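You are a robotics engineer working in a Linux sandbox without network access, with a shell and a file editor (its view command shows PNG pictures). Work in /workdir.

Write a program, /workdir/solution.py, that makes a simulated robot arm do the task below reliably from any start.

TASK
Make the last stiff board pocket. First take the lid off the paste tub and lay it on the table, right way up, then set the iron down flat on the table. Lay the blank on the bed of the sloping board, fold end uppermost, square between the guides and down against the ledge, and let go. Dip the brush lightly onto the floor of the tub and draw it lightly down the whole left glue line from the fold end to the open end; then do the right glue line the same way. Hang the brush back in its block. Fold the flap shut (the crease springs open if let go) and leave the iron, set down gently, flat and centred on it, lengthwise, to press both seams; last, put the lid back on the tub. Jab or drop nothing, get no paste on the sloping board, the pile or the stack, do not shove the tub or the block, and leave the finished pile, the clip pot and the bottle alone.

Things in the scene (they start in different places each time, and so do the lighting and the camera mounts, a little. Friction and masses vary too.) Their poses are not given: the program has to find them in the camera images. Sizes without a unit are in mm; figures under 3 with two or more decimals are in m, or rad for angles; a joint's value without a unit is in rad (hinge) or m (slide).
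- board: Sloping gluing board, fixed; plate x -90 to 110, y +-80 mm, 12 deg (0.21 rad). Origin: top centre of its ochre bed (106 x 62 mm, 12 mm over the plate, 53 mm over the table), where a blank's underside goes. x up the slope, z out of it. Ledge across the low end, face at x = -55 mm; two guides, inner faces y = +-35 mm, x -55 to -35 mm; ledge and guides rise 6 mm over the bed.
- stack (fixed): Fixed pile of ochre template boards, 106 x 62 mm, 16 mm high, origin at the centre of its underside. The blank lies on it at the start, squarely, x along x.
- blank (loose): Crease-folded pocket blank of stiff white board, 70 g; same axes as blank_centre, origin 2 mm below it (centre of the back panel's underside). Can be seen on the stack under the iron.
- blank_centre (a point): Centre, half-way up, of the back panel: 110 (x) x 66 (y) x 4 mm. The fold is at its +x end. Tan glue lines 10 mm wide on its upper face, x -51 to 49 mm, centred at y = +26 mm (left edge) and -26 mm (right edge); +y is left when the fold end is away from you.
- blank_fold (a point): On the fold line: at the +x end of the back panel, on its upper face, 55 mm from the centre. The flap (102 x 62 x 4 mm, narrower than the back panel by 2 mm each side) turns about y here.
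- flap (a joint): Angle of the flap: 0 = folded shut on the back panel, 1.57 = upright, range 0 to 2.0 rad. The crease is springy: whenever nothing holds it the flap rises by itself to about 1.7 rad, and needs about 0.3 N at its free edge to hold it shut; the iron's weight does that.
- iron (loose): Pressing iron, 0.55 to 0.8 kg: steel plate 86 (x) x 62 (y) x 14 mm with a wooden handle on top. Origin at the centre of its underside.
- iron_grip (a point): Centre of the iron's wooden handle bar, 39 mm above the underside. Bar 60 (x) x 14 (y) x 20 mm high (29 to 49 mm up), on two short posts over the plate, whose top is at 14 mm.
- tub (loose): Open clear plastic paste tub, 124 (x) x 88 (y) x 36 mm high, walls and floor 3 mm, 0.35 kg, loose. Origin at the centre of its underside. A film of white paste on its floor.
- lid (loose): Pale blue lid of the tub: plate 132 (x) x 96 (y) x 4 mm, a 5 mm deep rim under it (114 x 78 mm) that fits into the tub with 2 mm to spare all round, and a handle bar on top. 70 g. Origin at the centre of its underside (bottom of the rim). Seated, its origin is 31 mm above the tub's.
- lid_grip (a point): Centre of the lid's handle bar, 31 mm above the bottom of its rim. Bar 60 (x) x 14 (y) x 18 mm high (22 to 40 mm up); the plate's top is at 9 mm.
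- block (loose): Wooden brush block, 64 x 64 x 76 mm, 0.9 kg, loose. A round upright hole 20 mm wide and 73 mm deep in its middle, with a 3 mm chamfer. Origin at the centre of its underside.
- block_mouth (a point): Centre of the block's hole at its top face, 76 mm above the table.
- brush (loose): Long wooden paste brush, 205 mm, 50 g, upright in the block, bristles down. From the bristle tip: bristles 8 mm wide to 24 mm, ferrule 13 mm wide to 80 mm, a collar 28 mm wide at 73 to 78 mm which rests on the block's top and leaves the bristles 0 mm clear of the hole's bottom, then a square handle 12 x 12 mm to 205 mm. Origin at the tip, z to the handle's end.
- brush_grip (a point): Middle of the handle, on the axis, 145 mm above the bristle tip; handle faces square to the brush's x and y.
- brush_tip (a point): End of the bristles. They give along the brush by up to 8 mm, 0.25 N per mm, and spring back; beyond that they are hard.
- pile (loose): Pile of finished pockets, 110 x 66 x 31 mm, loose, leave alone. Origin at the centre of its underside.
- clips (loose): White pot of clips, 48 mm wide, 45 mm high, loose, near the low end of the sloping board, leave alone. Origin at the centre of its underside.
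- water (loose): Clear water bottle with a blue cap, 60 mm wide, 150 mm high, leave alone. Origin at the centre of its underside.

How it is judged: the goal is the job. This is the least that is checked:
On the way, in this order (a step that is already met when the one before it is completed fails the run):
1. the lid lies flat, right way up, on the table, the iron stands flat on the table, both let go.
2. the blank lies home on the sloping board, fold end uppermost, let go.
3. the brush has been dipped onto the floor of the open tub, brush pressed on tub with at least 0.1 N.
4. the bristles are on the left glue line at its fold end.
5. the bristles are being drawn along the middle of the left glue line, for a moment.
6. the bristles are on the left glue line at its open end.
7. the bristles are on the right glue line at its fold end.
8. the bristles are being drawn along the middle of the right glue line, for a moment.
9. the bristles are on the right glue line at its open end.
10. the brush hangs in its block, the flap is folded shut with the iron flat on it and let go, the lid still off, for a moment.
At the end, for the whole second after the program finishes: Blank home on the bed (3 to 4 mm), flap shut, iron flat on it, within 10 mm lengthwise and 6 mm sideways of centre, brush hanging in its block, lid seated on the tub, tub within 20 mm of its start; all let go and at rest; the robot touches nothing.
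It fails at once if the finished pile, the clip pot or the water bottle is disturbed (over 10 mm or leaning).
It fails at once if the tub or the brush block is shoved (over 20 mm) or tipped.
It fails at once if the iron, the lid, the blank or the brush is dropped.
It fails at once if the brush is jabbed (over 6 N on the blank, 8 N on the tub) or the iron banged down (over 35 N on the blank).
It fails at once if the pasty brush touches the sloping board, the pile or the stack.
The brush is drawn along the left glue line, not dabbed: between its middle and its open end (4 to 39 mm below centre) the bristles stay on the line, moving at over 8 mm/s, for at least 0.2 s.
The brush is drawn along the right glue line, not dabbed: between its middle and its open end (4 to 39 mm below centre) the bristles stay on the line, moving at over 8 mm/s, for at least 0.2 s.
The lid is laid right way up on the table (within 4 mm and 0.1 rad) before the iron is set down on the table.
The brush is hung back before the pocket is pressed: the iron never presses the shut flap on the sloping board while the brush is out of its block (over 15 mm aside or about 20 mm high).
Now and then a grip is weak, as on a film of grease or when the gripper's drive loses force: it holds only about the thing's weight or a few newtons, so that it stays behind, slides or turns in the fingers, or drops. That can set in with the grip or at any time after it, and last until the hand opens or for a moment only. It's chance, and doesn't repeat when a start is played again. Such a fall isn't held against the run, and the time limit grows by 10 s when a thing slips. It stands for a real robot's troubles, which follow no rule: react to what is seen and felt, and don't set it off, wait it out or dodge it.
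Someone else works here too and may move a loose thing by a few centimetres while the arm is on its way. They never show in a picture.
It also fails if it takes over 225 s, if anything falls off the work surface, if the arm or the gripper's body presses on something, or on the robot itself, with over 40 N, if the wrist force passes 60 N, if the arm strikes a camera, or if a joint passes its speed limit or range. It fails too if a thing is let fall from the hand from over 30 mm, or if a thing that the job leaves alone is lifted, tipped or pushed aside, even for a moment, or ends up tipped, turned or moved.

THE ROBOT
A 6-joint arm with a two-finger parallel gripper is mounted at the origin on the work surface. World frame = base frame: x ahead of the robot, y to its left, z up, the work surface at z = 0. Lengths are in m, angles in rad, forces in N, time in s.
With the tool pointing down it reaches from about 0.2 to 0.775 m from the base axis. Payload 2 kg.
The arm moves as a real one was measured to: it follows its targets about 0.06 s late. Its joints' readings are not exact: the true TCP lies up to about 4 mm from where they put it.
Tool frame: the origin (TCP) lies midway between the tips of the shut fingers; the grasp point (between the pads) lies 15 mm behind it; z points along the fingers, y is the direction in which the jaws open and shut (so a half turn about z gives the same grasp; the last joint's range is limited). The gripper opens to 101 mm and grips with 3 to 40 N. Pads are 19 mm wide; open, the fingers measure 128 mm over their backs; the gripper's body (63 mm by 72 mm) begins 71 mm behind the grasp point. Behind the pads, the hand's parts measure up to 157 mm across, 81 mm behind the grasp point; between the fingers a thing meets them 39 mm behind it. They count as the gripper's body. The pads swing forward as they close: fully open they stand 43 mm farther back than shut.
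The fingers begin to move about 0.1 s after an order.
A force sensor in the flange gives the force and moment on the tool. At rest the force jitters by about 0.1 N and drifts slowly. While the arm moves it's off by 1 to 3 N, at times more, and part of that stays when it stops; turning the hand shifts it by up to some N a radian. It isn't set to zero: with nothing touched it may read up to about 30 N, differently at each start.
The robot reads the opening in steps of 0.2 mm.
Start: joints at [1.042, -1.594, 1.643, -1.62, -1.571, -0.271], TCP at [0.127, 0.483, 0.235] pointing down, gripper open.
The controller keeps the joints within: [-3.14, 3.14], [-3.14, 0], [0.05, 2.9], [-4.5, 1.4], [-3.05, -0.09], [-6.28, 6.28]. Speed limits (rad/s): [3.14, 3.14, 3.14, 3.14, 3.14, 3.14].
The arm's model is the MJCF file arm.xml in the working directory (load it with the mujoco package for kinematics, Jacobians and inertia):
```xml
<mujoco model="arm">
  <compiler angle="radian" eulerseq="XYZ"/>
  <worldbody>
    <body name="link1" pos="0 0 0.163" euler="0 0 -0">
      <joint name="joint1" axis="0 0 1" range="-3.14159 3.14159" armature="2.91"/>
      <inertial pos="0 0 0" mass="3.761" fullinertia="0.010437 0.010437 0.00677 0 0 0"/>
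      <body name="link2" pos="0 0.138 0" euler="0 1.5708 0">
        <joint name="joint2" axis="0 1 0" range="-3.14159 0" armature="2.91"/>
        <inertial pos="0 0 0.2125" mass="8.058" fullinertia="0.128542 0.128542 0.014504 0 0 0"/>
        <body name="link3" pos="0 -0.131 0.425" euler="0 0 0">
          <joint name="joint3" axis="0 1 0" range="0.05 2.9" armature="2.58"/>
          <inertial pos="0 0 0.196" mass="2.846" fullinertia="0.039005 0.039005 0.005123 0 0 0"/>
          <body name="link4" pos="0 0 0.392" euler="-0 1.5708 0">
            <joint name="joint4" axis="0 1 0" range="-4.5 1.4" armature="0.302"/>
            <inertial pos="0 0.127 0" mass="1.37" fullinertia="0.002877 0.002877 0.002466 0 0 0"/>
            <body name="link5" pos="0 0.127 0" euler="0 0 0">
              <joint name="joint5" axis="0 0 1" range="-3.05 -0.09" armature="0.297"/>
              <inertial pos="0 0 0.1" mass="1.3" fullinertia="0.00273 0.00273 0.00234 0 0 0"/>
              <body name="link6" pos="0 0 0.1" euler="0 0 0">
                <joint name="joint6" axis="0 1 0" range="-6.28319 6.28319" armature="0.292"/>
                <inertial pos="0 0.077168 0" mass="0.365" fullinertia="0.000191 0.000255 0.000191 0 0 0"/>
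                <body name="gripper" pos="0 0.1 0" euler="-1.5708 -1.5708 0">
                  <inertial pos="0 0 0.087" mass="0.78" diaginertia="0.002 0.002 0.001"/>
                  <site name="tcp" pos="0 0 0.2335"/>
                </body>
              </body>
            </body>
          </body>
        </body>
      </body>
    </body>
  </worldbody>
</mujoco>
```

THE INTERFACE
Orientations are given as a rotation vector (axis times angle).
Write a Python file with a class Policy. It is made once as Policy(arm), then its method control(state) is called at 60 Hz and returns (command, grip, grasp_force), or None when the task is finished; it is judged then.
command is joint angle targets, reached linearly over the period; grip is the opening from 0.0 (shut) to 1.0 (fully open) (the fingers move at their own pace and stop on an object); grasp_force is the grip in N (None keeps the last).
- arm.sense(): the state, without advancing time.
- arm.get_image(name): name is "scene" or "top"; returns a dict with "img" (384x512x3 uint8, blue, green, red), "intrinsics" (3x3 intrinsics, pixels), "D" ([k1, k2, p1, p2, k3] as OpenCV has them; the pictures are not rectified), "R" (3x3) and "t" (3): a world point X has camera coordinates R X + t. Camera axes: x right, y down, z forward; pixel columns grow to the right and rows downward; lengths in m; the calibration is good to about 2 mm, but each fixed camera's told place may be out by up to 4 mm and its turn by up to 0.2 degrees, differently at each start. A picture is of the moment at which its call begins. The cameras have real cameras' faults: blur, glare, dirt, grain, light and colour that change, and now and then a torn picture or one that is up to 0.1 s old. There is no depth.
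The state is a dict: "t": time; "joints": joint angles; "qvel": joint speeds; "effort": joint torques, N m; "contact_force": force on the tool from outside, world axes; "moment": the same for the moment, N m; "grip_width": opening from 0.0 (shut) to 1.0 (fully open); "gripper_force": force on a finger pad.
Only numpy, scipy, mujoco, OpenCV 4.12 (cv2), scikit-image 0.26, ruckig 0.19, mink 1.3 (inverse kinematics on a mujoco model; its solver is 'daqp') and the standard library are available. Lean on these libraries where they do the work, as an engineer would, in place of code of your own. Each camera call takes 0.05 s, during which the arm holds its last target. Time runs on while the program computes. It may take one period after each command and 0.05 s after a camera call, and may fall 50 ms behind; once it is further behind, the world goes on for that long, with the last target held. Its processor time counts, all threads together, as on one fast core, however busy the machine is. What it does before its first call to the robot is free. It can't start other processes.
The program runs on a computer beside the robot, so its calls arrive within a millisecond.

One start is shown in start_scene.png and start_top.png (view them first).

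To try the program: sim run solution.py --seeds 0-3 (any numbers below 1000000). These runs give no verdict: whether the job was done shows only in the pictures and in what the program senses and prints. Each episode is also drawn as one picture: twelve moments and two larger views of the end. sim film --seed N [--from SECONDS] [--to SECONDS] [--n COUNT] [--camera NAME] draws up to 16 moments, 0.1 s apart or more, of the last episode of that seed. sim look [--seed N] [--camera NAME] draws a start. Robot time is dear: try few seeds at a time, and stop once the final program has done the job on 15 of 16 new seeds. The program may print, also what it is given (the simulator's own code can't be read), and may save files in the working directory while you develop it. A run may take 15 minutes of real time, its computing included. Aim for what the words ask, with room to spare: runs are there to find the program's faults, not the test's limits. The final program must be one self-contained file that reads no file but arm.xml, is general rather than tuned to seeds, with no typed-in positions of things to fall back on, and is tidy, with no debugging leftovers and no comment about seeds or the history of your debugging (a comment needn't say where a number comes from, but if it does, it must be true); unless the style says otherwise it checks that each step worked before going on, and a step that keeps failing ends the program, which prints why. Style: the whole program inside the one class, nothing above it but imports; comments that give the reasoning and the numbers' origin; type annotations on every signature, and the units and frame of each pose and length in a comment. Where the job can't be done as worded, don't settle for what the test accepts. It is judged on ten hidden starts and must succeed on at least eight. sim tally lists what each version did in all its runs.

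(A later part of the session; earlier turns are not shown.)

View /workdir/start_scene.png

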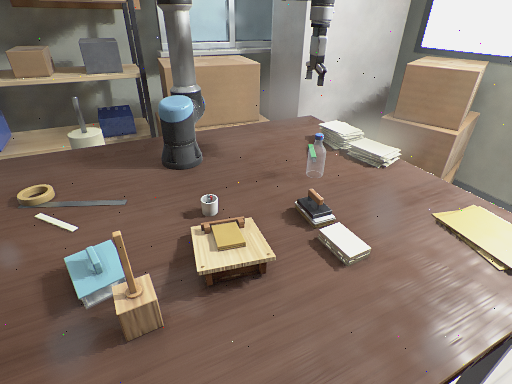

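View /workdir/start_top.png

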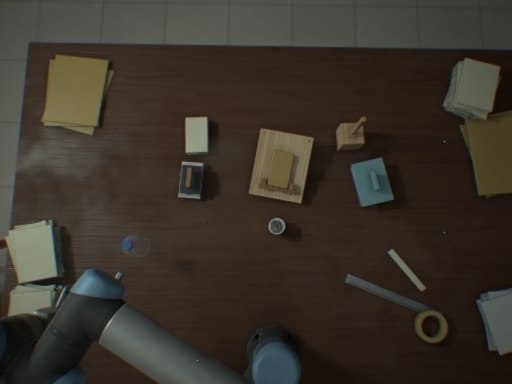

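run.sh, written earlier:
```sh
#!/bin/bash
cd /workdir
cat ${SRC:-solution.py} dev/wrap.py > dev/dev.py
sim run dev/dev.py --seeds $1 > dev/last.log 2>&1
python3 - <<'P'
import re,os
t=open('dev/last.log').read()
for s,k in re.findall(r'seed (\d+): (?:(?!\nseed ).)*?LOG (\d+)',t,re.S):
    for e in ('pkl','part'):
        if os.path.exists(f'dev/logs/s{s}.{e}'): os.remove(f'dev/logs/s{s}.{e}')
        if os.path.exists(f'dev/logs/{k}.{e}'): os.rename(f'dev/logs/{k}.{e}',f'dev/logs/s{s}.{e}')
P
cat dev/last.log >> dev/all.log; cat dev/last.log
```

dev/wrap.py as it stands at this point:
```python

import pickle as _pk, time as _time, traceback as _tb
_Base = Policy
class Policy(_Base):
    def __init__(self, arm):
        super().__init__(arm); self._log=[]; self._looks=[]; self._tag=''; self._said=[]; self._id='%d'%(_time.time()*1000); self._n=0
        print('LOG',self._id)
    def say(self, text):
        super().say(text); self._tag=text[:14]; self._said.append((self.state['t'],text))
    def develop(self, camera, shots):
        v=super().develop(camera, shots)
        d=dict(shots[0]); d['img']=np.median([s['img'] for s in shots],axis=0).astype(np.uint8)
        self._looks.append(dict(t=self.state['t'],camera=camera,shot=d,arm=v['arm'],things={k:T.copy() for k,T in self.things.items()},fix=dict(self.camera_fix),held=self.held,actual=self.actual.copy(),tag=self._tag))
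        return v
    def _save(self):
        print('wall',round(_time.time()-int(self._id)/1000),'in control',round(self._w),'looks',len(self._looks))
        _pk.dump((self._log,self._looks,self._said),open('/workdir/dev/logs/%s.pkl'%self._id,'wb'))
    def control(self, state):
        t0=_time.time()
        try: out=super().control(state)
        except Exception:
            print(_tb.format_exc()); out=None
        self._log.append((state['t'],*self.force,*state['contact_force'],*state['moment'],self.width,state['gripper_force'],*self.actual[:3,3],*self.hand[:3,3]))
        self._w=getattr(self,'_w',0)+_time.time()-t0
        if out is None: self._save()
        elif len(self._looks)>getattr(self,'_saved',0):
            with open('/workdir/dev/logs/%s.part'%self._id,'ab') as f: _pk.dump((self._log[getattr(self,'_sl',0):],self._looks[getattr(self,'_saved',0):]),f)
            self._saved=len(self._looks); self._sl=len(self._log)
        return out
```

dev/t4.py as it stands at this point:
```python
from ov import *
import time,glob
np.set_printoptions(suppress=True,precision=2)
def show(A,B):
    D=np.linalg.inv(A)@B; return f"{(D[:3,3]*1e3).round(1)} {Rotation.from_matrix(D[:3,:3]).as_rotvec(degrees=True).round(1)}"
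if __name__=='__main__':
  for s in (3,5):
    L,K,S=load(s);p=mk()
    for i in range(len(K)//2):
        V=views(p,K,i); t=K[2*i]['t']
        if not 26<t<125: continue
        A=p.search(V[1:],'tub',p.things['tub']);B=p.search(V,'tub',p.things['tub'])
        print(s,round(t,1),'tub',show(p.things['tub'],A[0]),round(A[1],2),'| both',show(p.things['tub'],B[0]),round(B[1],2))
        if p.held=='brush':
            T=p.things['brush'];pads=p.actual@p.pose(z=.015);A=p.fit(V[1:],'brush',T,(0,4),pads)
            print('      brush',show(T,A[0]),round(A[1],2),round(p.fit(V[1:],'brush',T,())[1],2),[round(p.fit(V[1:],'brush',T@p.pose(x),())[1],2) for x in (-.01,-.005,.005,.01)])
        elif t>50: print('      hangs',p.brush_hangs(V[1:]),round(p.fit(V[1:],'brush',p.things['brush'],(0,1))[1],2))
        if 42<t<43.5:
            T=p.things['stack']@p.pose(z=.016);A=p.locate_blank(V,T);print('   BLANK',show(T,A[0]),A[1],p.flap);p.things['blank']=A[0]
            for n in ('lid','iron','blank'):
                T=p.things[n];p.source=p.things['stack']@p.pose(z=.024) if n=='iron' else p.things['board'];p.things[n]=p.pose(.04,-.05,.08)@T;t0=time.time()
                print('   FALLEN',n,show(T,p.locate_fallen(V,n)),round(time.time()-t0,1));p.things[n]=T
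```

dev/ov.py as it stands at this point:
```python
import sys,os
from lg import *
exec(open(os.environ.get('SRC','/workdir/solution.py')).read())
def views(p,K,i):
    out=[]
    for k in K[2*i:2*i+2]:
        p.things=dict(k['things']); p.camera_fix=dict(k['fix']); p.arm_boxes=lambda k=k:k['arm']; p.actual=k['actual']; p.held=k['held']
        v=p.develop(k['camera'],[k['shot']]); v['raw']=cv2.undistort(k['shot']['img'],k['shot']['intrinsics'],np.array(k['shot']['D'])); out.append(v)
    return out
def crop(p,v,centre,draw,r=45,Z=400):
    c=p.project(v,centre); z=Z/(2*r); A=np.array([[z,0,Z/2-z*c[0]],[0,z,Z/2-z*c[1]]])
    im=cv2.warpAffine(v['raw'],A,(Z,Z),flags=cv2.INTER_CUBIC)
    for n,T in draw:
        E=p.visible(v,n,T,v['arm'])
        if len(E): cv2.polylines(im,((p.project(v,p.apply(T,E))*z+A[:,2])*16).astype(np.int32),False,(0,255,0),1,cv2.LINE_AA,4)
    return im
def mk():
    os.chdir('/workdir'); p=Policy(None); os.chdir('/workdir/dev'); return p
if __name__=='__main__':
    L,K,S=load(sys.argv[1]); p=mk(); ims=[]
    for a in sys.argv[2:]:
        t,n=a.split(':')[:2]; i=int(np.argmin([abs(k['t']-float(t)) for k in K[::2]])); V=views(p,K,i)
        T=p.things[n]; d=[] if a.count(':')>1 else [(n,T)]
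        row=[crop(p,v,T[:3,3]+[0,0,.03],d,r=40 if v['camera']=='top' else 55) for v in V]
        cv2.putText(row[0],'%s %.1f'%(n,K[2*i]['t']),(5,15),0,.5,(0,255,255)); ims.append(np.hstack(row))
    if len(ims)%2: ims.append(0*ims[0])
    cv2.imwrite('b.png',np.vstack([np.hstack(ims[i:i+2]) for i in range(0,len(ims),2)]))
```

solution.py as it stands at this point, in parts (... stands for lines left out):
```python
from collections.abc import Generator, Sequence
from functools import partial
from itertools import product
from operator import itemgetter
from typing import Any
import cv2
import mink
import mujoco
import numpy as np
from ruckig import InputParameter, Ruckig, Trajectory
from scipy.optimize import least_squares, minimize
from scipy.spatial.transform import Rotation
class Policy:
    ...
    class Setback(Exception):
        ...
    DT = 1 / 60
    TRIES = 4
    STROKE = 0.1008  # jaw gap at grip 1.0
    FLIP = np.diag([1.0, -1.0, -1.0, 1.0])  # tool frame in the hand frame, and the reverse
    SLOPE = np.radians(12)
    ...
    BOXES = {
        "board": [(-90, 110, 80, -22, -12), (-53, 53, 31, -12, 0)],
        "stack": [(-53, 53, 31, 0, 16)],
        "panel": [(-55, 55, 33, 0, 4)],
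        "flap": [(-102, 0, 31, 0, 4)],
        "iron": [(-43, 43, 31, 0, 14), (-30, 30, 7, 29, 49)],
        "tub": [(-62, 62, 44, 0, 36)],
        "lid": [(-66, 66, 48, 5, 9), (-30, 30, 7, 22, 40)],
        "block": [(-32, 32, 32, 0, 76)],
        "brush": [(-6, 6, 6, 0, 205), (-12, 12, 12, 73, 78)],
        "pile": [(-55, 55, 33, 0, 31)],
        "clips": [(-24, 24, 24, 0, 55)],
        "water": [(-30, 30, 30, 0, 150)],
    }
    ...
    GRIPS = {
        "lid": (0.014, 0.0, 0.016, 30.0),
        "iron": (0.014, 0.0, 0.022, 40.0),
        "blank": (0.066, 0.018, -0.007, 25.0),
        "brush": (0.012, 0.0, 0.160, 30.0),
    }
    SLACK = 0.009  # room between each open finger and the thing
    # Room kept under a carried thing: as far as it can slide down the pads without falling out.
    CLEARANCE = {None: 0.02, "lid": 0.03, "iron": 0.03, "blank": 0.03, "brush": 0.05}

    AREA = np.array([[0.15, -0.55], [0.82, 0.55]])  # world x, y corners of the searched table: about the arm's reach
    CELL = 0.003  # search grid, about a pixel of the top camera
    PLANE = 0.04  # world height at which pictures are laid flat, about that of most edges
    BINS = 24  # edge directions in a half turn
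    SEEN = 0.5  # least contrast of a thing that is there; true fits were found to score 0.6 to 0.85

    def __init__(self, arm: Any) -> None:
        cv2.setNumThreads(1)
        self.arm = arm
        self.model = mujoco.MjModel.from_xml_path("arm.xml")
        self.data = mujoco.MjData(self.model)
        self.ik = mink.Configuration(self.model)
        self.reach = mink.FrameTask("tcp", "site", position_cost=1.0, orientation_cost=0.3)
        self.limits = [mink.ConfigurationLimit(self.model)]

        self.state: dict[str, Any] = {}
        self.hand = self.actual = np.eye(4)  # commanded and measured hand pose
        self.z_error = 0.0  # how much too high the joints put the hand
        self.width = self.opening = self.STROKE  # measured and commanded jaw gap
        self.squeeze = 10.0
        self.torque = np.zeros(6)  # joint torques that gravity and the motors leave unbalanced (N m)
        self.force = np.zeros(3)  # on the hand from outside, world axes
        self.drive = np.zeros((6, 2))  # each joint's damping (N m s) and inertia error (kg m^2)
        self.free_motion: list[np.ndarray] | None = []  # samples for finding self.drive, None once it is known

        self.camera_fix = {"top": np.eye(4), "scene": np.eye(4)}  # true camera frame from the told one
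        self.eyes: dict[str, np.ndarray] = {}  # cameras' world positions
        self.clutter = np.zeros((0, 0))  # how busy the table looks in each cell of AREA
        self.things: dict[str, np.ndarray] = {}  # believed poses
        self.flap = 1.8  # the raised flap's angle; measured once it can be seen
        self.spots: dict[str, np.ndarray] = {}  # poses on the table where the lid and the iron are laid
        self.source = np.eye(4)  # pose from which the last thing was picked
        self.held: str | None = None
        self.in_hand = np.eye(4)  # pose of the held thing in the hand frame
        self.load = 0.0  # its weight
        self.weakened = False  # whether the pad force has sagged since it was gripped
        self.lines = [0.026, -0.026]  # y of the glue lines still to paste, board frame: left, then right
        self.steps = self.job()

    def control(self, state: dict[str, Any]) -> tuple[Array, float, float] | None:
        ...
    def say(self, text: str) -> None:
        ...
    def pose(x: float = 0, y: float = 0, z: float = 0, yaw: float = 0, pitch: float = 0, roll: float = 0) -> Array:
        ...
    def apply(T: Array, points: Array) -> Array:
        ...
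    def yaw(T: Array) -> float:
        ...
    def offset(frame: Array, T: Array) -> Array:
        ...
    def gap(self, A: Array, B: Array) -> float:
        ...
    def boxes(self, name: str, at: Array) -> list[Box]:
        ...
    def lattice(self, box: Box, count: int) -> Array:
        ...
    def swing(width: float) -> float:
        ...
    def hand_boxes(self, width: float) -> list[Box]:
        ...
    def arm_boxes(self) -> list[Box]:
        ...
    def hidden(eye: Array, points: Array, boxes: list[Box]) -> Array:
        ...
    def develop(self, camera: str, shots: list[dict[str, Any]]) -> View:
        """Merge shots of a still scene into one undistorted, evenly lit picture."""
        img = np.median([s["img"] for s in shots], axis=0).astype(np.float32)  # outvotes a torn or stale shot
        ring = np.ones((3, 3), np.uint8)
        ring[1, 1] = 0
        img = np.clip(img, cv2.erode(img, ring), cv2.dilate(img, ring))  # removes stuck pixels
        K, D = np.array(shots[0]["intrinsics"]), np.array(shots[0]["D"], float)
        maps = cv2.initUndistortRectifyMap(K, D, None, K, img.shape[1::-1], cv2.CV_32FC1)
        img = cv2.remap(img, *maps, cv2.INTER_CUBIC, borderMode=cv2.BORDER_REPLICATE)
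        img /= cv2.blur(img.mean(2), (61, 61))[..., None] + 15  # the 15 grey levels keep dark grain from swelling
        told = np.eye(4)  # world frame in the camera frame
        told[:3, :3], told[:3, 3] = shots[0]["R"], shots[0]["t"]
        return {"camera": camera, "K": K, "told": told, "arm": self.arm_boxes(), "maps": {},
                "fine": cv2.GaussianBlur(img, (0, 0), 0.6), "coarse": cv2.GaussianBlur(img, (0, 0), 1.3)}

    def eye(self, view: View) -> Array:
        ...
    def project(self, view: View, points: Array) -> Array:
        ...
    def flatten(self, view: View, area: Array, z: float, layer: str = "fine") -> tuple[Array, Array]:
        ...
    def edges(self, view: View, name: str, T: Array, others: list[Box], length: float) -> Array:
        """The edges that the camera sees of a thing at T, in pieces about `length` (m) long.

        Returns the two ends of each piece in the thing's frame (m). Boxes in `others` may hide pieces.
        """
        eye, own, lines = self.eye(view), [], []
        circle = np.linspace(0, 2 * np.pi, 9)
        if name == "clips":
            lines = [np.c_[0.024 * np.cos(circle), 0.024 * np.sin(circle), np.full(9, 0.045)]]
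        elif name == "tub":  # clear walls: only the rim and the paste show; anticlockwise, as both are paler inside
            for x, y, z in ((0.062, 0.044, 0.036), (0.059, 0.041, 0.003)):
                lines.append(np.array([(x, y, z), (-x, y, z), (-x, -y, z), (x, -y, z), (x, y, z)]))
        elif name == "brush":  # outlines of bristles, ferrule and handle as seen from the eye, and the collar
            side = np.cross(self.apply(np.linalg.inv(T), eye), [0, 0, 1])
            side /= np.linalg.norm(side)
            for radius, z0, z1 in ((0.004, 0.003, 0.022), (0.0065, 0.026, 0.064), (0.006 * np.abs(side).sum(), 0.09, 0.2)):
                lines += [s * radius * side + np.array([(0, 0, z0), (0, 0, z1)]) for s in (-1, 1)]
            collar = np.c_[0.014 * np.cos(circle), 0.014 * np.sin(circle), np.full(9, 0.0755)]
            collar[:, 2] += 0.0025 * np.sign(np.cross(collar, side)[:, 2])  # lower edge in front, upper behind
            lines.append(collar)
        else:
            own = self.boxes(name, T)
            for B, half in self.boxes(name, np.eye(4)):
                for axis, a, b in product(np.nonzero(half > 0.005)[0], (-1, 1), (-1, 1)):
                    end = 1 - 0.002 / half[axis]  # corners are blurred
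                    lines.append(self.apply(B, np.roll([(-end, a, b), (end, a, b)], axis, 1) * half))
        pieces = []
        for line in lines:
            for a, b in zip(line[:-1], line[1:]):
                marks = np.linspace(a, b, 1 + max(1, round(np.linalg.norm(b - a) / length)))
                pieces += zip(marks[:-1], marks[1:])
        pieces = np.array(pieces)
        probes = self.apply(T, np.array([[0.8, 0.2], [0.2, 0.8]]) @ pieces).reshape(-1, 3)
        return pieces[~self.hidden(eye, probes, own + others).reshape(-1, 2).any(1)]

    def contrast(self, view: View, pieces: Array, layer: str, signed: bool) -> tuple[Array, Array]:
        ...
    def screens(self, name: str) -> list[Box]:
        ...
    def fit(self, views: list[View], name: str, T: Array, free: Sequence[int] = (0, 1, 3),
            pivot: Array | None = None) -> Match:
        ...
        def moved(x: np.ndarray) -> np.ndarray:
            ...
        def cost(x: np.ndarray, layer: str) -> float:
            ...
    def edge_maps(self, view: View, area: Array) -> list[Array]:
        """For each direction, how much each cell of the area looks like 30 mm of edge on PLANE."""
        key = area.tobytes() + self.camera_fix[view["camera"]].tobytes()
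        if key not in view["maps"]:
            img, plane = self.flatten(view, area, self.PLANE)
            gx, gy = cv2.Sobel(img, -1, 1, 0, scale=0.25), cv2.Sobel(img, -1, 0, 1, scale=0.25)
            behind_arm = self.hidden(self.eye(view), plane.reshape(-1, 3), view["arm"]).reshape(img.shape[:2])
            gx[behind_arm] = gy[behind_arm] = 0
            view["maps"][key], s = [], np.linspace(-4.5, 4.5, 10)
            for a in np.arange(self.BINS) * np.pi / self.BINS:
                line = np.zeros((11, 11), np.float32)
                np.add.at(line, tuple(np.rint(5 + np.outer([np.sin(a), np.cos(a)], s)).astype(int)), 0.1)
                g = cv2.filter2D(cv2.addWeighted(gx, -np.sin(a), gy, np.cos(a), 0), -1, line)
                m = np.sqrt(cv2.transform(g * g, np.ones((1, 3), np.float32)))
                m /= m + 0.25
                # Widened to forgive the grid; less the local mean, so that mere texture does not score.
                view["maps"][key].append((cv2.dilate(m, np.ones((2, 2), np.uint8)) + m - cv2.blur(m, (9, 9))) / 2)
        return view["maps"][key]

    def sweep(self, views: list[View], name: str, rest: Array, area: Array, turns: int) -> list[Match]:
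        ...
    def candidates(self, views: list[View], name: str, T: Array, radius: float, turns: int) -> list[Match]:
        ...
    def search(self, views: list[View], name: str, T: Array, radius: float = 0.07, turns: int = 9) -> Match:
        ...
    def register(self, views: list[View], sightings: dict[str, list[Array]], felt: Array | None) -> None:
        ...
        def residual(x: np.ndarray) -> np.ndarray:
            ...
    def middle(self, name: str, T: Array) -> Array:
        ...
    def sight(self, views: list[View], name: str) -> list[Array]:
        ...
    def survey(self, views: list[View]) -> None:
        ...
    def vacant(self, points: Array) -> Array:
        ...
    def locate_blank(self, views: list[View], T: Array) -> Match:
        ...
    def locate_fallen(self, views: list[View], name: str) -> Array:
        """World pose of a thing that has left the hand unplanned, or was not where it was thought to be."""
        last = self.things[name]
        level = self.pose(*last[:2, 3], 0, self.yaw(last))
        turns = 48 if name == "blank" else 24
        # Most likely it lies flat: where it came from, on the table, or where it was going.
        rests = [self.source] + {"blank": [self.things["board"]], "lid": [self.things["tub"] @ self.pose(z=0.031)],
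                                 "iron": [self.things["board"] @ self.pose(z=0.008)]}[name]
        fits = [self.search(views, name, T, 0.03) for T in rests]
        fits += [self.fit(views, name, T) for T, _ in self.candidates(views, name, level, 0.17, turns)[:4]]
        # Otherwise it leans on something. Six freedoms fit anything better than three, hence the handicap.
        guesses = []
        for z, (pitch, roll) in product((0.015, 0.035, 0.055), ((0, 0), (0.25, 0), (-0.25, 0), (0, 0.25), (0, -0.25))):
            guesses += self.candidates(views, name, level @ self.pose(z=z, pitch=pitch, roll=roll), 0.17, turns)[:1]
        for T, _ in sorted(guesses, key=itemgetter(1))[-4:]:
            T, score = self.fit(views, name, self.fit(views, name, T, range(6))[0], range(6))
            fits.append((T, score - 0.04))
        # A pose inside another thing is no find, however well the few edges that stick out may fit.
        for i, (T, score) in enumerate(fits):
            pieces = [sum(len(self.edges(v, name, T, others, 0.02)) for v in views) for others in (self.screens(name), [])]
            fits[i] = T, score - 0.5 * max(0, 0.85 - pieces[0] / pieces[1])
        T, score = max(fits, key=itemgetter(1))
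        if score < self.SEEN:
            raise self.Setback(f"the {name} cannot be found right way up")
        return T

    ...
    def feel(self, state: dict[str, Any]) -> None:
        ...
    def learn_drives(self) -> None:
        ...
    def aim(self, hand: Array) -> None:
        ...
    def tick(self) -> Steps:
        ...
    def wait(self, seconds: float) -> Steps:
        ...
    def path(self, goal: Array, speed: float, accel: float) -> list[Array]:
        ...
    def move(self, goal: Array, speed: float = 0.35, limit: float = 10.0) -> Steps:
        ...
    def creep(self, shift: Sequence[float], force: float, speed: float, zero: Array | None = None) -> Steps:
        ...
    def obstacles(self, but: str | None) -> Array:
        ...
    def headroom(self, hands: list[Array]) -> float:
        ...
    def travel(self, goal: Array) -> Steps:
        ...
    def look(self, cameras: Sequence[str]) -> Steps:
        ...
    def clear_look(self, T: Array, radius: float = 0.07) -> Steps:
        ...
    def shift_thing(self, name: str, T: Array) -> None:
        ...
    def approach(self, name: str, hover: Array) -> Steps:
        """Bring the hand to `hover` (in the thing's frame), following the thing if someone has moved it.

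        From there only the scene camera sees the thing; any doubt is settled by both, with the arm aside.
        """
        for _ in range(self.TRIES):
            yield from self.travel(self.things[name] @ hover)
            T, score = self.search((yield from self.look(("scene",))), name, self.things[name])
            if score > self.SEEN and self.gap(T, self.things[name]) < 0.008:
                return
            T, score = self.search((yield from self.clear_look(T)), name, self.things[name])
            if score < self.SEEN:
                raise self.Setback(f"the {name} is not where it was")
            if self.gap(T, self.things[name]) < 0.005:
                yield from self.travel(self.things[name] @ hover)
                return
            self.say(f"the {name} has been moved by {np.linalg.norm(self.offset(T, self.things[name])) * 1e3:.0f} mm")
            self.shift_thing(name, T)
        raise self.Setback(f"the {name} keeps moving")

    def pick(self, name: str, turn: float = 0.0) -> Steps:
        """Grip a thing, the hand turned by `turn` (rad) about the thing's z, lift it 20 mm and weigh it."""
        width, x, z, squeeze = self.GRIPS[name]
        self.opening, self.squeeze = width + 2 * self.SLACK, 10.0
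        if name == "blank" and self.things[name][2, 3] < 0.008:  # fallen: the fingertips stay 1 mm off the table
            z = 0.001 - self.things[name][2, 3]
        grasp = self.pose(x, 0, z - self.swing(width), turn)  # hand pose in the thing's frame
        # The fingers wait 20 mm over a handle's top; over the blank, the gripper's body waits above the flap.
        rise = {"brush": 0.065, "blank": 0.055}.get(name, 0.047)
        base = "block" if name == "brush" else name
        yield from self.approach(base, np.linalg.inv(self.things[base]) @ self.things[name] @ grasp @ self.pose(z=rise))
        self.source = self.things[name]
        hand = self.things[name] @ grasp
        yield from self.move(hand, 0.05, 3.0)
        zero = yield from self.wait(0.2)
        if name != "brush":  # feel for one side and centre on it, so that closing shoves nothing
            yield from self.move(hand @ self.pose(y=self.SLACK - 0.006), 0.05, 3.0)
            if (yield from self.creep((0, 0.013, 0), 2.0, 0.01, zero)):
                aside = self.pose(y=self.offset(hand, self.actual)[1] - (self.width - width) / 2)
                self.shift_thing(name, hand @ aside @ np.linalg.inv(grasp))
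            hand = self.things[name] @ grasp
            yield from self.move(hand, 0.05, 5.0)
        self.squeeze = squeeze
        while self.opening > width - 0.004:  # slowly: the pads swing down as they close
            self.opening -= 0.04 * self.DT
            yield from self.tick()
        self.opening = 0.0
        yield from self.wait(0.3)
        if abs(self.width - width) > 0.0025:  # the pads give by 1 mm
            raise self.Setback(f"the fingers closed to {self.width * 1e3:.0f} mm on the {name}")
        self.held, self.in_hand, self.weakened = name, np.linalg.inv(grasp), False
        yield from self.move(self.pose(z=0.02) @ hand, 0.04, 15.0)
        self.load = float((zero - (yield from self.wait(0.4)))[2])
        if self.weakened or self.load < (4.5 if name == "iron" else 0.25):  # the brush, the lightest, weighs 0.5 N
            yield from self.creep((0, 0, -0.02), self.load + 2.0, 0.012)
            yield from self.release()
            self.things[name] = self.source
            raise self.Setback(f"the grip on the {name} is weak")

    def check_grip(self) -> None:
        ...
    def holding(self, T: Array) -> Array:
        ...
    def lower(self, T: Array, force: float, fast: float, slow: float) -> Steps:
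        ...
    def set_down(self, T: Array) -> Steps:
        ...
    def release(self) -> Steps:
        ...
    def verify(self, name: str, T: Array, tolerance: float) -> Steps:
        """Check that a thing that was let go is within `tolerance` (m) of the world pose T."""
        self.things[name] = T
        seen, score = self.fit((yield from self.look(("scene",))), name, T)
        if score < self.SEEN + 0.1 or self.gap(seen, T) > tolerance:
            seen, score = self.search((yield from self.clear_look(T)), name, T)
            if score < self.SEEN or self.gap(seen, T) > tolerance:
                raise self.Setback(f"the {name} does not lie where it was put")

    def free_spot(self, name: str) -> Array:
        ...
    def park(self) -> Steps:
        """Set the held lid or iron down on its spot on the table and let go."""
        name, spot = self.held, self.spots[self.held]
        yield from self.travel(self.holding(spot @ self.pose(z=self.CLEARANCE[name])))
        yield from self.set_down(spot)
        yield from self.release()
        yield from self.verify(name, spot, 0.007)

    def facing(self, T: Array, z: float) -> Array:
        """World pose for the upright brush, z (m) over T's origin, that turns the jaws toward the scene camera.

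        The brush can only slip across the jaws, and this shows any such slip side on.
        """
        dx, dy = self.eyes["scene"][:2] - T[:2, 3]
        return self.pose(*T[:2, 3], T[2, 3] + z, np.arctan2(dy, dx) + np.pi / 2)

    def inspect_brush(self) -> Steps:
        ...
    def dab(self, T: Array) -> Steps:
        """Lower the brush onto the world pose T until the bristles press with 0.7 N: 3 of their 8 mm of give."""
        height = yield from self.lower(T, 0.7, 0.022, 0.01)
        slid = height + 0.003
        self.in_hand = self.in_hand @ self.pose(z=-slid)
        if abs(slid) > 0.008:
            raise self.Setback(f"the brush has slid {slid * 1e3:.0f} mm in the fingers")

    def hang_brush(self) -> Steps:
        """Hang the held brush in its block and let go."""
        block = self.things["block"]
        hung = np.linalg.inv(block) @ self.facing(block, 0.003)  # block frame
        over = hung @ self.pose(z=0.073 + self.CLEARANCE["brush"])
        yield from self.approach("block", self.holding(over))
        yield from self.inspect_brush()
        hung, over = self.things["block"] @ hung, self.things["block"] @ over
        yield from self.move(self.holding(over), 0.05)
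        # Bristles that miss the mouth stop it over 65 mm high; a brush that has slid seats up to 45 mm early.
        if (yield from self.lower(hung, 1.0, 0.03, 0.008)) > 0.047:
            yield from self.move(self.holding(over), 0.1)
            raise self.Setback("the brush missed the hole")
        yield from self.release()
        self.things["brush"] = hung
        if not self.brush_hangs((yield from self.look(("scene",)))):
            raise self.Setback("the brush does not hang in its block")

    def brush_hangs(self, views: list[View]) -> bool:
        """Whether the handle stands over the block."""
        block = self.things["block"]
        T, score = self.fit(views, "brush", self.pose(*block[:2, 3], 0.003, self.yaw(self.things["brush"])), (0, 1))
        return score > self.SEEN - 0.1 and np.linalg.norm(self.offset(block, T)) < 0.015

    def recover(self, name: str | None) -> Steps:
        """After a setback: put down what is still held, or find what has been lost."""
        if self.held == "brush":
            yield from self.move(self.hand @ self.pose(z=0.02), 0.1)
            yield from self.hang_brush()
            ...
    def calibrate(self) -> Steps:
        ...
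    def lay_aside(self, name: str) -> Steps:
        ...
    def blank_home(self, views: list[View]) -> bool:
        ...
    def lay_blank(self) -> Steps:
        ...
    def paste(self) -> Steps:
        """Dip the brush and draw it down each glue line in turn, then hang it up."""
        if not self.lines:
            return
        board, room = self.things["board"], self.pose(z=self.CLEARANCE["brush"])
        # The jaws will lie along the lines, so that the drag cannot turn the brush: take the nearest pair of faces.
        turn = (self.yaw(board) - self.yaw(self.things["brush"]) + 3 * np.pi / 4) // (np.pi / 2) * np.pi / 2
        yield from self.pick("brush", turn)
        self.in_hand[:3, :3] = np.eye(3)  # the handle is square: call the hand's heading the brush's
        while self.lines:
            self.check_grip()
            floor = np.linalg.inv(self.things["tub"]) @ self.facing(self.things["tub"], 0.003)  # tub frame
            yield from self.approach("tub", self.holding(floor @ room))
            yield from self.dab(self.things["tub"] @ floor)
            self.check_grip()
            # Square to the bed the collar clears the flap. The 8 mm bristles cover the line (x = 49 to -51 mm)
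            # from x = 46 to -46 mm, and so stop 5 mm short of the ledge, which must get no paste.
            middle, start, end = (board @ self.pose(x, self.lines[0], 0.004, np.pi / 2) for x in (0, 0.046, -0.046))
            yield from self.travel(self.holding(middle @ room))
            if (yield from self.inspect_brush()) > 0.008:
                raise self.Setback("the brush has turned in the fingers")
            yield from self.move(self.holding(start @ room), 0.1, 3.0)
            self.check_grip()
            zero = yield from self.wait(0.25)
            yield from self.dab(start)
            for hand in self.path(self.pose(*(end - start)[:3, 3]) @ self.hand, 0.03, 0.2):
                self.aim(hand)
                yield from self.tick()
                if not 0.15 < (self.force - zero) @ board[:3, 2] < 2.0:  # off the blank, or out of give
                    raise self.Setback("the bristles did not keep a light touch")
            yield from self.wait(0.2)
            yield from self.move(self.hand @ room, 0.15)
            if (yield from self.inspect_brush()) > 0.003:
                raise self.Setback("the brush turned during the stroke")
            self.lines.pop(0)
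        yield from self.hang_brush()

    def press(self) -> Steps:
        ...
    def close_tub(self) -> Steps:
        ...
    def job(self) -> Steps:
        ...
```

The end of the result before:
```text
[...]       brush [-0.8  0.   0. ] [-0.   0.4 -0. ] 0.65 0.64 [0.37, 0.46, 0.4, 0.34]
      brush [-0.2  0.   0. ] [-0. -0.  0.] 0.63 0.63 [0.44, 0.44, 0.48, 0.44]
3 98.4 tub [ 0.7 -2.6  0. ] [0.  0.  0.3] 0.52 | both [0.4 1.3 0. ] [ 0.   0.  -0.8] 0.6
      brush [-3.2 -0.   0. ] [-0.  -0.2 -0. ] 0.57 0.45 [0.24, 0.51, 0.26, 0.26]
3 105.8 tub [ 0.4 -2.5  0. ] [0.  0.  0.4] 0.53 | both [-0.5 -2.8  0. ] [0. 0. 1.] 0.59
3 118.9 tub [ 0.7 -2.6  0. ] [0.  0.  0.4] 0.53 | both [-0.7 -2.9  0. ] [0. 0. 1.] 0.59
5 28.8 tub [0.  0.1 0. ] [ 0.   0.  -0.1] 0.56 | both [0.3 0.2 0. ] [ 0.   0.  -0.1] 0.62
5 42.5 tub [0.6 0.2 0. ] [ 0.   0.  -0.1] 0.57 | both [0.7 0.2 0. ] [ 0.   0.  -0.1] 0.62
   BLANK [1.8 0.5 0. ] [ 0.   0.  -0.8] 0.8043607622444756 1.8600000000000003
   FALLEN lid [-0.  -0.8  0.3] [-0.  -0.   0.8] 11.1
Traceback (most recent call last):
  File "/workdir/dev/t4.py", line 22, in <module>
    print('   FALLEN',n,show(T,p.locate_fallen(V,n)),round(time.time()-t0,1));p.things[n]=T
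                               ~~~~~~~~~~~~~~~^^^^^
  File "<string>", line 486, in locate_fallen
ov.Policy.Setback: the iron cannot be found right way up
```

```bash
cd /workdir; python3 - <<'E'
s=open('solution.py').read()
def rep(a,b):
    global s
    assert s.count(a)==1,(s.count(a),a); s=s.replace(a,b)
rep('''            for x, y, z in ((0.062, 0.044, 0.036), (0.059, 0.041, 0.003)):
                lines.append(np.array([(x, y, z), (-x, y, z), (-x, -y, z), (x, -y, z), (x, y, z)]))
''','''            corners = np.array([(1, 1, 1), (-1, 1, 1), (-1, -1, 1), (1, -1, 1), (1, 1, 1)])
            rim, toward = corners * [0.062, 0.044, 0.036], self.apply(np.linalg.inv(T), eye)
            lines = [np.array([a, b]) for a, b in zip(rim, rim[1:]) if np.cross(b - a, toward - a)[2] > 0]  # far sides
            lines.append(corners * [0.059, 0.041, 0.003])
''')
rep('''"arm": self.arm_boxes(), "maps": {},
''','''"arm": self.arm_boxes(), "maps": {},
                "explained": np.zeros(img.shape[:2], np.uint8),  # pixels whose edges belong to known things
''')
rep('''            gx[behind_arm] = gy[behind_arm] = 0
''','''            ignored = behind_arm | (self.flatten(view, area, self.PLANE, "explained")[0] > 127)
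            gx[ignored] = gy[ignored] = 0
''')
rep('''        turns = 48 if name == "blank" else 24
        # Most likely it lies flat: where it came from, on the table, or where it was going.
        rests = [self.source] + {"blank": [self.things["board"]], "lid": [self.things["tub"] @ self.pose(z=0.031)],
                                 "iron": [self.things["board"] @ self.pose(z=0.008)]}[name]
        fits = [self.search(views, name, T, 0.03) for T in rests]
''','''        turns = 48 if name == "blank" else 24
        # Most likely it lies flat: where it came from, where it was going, or on the table.
        goal = {"blank": self.things["board"], "lid": self.things["tub"] @ self.pose(z=0.031),
                "iron": self.things["board"] @ self.pose(z=0.008)}[name]
        fits = [self.search(views, name, T, 0.03) for T in (self.source, goal)]
        for view, other in product(views, self.things.keys() - {name, "water"}):
            pieces = self.apply(self.things[other], self.edges(view, other, self.things[other], [], 0.04))
            cv2.polylines(view["explained"], np.rint(self.project(view, pieces)).astype(np.int32), False, 255, 3)
''')
rep('''    SEEN = 0.5  # least contrast of a thing that is there; true fits were found to score 0.6 to 0.85''','''    SEEN = 0.42  # least contrast of a thing that is there; true fits were found to score 0.55 to 0.85''')
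rep("score < self.SEEN + 0.1 or","score < self.SEEN + 0.15 or")
rep("return score > self.SEEN - 0.1 and","return score > self.SEEN and")
rep("if score > self.SEEN and self.gap(T, self.things[name]) < 0.008:","if score > self.SEEN + 0.08 and self.gap(T, self.things[name]) < 0.009:")
rep("if self.gap(T, self.things[name]) < 0.005:","if self.gap(T, self.things[name]) < 0.006:")
# side feel for the brush too
rep('''        if name != "brush":  # feel for one side and centre on it, so that closing shoves nothing
            yield from self.move(hand @ self.pose(y=self.SLACK - 0.006), 0.05, 3.0)
            if (yield from self.creep((0, 0.013, 0), 2.0, 0.01, zero)):
                aside = self.pose(y=self.offset(hand, self.actual)[1] - (self.width - width) / 2)
                self.shift_thing(name, hand @ aside @ np.linalg.inv(grasp))
            hand = self.things[name] @ grasp
            yield from self.move(hand, 0.05, 5.0)
''','''        # Feel for one side and centre on it: closing then shoves nothing, and the thing can be put back exactly.
        yield from self.move(hand @ self.pose(y=self.SLACK - 0.006), 0.05, 3.0)
        if (yield from self.creep((0, 0.013, 0), 2.0, 0.01, zero)):
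            hand = hand @ self.pose(y=self.offset(hand, self.actual)[1] - (self.width - width) / 2)
            self.shift_thing(name, hand @ np.linalg.inv(grasp))
        self.source = self.things[name]
        yield from self.move(hand, 0.05, 5.0)
''')
rep('''        self.source = self.things[name]
        hand = self.things[name] @ grasp
''','''        hand = self.things[name] @ grasp
''')
a=s.index('    def facing('); b=s.index('    def dab(')
s=s[:a]+'''    def inspect_brush(self, noise: float) -> Steps:
        """See whether the brush has turned in the fingers; returns how far that has put its tip aside (m).

        Less than `noise` (m) is put down to the camera and counts as nothing.
        """
        views = yield from self.look(("scene",))
        believed, pads = self.things["brush"], self.actual @ self.pose(z=0.015)
        turned = [pads @ self.pose(pitch=a) @ np.linalg.inv(pads) @ believed for a in np.arange(-0.4, 0.41, 0.02)]
        best = max((self.fit(views, "brush", T, ()) for T in turned), key=itemgetter(1))[0]
        T, score = self.fit(views, "brush", best, (0, 4), pads)
        aside = abs(self.offset(believed, T)[0])
        if aside < noise or score < self.fit(views, "brush", believed, ())[1] + 0.05:
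            return 0.0
        self.say(f"the brush's tip is {aside * 1e3:.0f} mm aside")
        self.in_hand = np.linalg.inv(self.actual) @ T
        return aside

'''+s[b:]
a=s.index('    def hang_brush('); b=s.index('    def brush_hangs(')
s=s[:a]+'''    def hang_brush(self) -> Steps:
        """Hang the held brush back just where it hung and let go."""
        over = self.pose(z=0.073 + self.CLEARANCE["brush"])
        yield from self.approach("block", self.holding(self.hung @ over))
        hung = self.things["block"] @ self.hung
        if (yield from self.inspect_brush(0.008)):
            yield from self.move(self.holding(hung @ over), 0.05)
        for _ in range(6):
            zero = yield from self.wait(0.2)
            # Bristles or ferrule stop it over 45 mm high if they miss; the collar of a brush that has slid, less.
            if (yield from self.lower(hung, 1.0, 0.025, 0.008)) < 0.04:
                break
            push = ((yield from self.wait(0.2)) - zero)[:2]  # the chamfer pushes toward the middle of the hole
            step = self.pose(*0.002 * push / np.linalg.norm(push))
            hung = step @ hung
            yield from self.move(step @ self.hand @ self.pose(z=0.008), 0.05)
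        else:
            raise self.Setback("the brush misses the hole")
        yield from self.release()
        self.things["brush"] = hung
        if not self.brush_hangs((yield from self.look(("scene",)))):
            raise self.Setback("the brush does not hang in its block")

'''+s[b:]
rep('''        # The jaws will lie along the lines, so that the drag cannot turn the brush: take the nearest pair of faces.
        turn = (self.yaw(board) - self.yaw(self.things["brush"]) + 3 * np.pi / 4) // (np.pi / 2) * np.pi / 2
        yield from self.pick("brush", turn)
        self.in_hand[:3, :3] = np.eye(3)  # the handle is square: call the hand's heading the brush's
        while self.lines:
            self.check_grip()
            floor = np.linalg.inv(self.things["tub"]) @ self.facing(self.things["tub"], 0.003)  # tub frame
''','''        # The handle is square: grip the faces that most nearly face the scene camera, which then sees a slip side on.
        dx, dy = self.eyes["scene"][:2] - self.things["brush"][:2, 3]
        quarters = round((np.arctan2(dy, dx) - self.yaw(self.things["brush"])) / (np.pi / 2))
        self.things["brush"] = self.things["brush"] @ self.pose(yaw=(quarters + 1) * np.pi / 2)
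        yield from self.pick("brush")
        self.hung = np.linalg.inv(self.things["block"]) @ self.source
        while self.lines:
            self.check_grip()
            floor = self.pose(z=0.003, yaw=self.yaw(board) + np.pi / 2 - self.yaw(self.things["tub"]))  # tub frame
''')
rep('''            # Square to the bed the collar clears the flap. The 8 mm bristles cover the line (x = 49 to -51 mm)
            # from x = 46 to -46 mm, and so stop 5 mm short of the ledge, which must get no paste.
''','''            # The brush is square to the bed, so that its collar clears the flap, and the jaws lie along the line, so
            # that the drag cannot turn it. Going from x = 46 to -46 mm, the 8 mm bristles cover the line (49 to -51)
            # and stop 5 mm short of the ledge, which must get no paste.
''')
rep("if (yield from self.inspect_brush()) > 0.008:","if (yield from self.inspect_brush(0.003)) > 0.008:")
rep("if (yield from self.inspect_brush()) > 0.003:","if (yield from self.inspect_brush(0.005)):")
rep('''    def pick(self, name: str, turn: float = 0.0) -> Steps:
        """Grip a thing, the hand turned by `turn` (rad) about the thing's z, lift it 20 mm and weigh it."""''','''    def pick(self, name: str) -> Steps:
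        """Grip a thing, lift it 20 mm and weigh it."""''')
rep("self.pose(x, 0, z - self.swing(width), turn)","self.pose(x, 0, z - self.swing(width))")
rep('''        self.held: str | None = None
''','''        self.hung = np.eye(4)  # pose of the hanging brush in the block's frame, as felt
        self.held: str | None = None
''')
open('solution.py','w').write(s)
s=open('dev/wrap.py').read()
s=s.replace("    def _save(self):",'''    def _show(self,A,B):
        D=np.linalg.inv(A)@B; return f"{(D[:3,3]*1e3).round(1)} {Rotation.from_matrix(D[:3,:3]).as_rotvec(degrees=True).round(1)}"
    def _note(self,t): self.say('    . '+t)
    def search(self,views,name,T,radius=.07,turns=9):
        r=super().search(views,name,T,radius,turns)
        if radius>.02: self._note(f'search{len(views)} {name} {self._show(T,r[0])} {r[1]:.2f}')
        return r
    def fit(self,views,name,T,free=(0,1,3),pivot=None):
        r=super().fit(views,name,T,free,pivot)
        import sys
        who=sys._getframe(1).f_code.co_name
        if who in ('verify','brush_hangs','locate_blank','inspect_brush') and free: self._note(f'{who} {name} {self._show(self.things[name] if who=="inspect_brush" else T,r[0])} {r[1]:.2f} flap {self.flap:.2f}')
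        return r
    def shift_thing(self,name,T):
        self._note(f'shift {name} {self._show(self.things[name],T)}'); super().shift_thing(name,T)
    def lower(self,T,*a):
        h=yield from super().lower(T,*a); self._note(f'lower {self.held} {h*1e3:.1f} load {self.load:.2f} weak {self.weakened}'); return h
    def release(self):
        if self.held=='blank': self._note('ledge '+self._show(self.things['board'],self.things['blank']))
        yield from super().release()
    def _save(self):''')
s=s.replace("self._tag=text[:14]","self._tag=text.strip(' .')[:14]").replace("self._said.append((self.state['t'],text))","self._said.append((self.state['t'],text.strip(' .')))")
s=s.replace("held=self.held,","held=self.held,flap=self.flap,")
open('dev/wrap.py','w').write(s)
E
cd dev; sed -i 's/if not 26<t<125: continue/if not 26<t<125 or (i%3 and not 42<t<43.5): continue/' t4.py; OMP_NUM_THREADS=1 python3 t4.py
```

```text
3 35.4 tub [-0.1 -2.3  0. ] [0.  0.  0.2] 0.67 | both [0.2 1.3 0. ] [ 0.   0.  -1.1] 0.64
3 43.0 tub [-0.2 -2.3  0. ] [0.  0.  0.4] 0.66 | both [0.2 1.3 0. ] [ 0.   0.  -0.9] 0.65
   BLANK [-6.1 -0.3  0. ] [ 0.   0.  -0.7] 0.8181610999562365 1.8600000000000003
   FALLEN lid [ 1.8 -0.4  0.4] [-0.  -0.  -0.1] 11.4
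   FALLEN iron [  30.5 -109.3   23.8] [-0.  -0.1 -0.2] 9.2
   FALLEN blank [ 0.  -0.2 -1.3] [-0.2 -0.2  0.1] 16.2
3 58.0 tub [-0.4 -2.2  0. ] [0.  0.  0.4] 0.67 | both [0.3 1.2 0. ] [ 0.   0.  -0.8] 0.64
      hangs True 0.68
3 67.5 tub [-0.4 -2.6  0. ] [0. 0. 1.] 0.69 | both [-0.4 -2.6  0. ] [0. 0. 1.] 0.69
      brush [-5.9 -0.   0. ] [0.  0.4 0. ] 0.62 0.51 [0.37, 0.6, 0.37, 0.42]
3 82.7 tub [-0.2 -2.6  0. ] [0.  0.  1.1] 0.7 | both [-0.2 -2.6  0. ] [0.  0.  1.1] 0.7
      brush [-5.8 -0.   0. ] [-0.   0.3  0. ] 0.63 0.5 [0.37, 0.6, 0.36, 0.42]
3 98.4 tub [-0.3 -2.3  0. ] [0.  0.  0.3] 0.67 | both [-0.1  1.5  0. ] [ 0.   0.  -0.8] 0.65
      brush [-3.2 -0.   0. ] [-0.  -0.2 -0. ] 0.57 0.45 [0.24, 0.51, 0.26, 0.26]
3 113.4 tub [-0.2 -2.2  0. ] [0.  0.  0.3] 0.67 | both [0.  1.3 0. ] [ 0.   0.  -0.9] 0.64
      hangs True 0.67
5 35.1 tub [-0.7 -1.3  0. ] [ 0.   0.  -0.3] 0.73 | both [ 0.3 -1.4  0. ] [ 0.   0.  -0.5] 0.72
5 42.5 tub [-0.6 -1.3  0. ] [ 0.   0.  -0.4] 0.73 | both [ 0.2 -1.2  0. ] [ 0.   0.  -0.4] 0.72
   BLANK [1.8 0.5 0. ] [ 0.   0.  -0.8] 0.8043607622444756 1.8600000000000003
   FALLEN lid [-0.  -0.8  0.3] [-0.  -0.   0.8] 10.7
   FALLEN iron [ 130.6 -142.1   14.8] [  5.6  -4.7 -73.4] 8.1
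   FALLEN blank [ 181.4 -219.4   36.2] [  1.3 -12.   14.4] 13.0
5 57.9 tub [-0.6 -1.2  0. ] [ 0.   0.  -0.4] 0.74 | both [ 0.4 -1.4  0. ] [ 0.   0.  -0.6] 0.72
      hangs True 0.65
5 68.5 tub [-0.6 -1.3  0. ] [ 0.   0.  -0.4] 0.72 | both [-0.2 -1.1  0. ] [ 0.   0.  -0.5] 0.73
      brush [-1.7 -0.   0. ] [-0.   0.5 -0. ] 0.75 0.71 [0.29, 0.4, 0.31, 0.37]
5 83.9 tub [-0.8 -1.1  0. ] [ 0.   0.  -0.3] 0.72 | both [-0.1 -1.1  0. ] [ 0.   0.  -0.3] 0.73
      brush [-1.7 -0.   0. ] [ 0.   0.6 -0. ] 0.75 0.72 [0.29, 0.4, 0.32, 0.36]
5 99.3 tub [-0.7 -1.3  0. ] [ 0.   0.  -0.3] 0.74 | both [ 0.3 -1.4  0. ] [ 0.   0.  -0.6] 0.72
      brush [-1. -0.  0.] [-0.  -0.2 -0. ] 0.6 0.59 [0.37, 0.45, 0.45, 0.38]
5 107.8 tub [-0.7 -1.3  0. ] [ 0.   0.  -0.4] 0.73 | both [ 0.3 -1.4  0. ] [ 0.   0.  -0.6] 0.72
      hangs True 0.67
5 122.3 tub [-0.7 -1.3  0. ] [ 0.   0.  -0.3] 0.74 | both [ 0.4 -1.4  0. ] [ 0.   0.  -0.4] 0.72
      hangs True 0.67
```

```bash
cd /workdir/dev; (./run.sh 4,6,7 > r1.txt &) ; cat > t7.py <<'E'
from t4 import *
L,K,S=load(5);p=mk()
i=int(np.argmin([abs(k['t']-42.5) for k in K[::2]]));V=views(p,K,i)
T=p.things['stack']@p.pose(z=.016);p.things['blank']=p.locate_blank(V,T)[0]
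cv2.imwrite('b.png',np.hstack([crop(p,v,p.things['iron'][:3,3],[],r=90,Z=800) for v in V]))
print(p.fit(V,'iron',p.things['iron'])[1],[p.fit([v],'iron',p.things['iron'])[1] for v in V],[[len(p.edges(v,'iron',p.things['iron'],o,.02)) for o in (p.screens('iron'),[])] for v in V])
E
sed -i 's/^    for n,T in draw:/    for n,T in draw:\n        E=p.edges(v,n,T,v["arm"],.02)/; /E=p.visible(v,n,T/d' ov.py; python3 t7.py; sleep 5; cat r1.txt
```

View /workdir/dev/b.png

```text
0.6821862682585034 [0.0, 0.6821862682585034] [[39, 39], [37, 37]]
```

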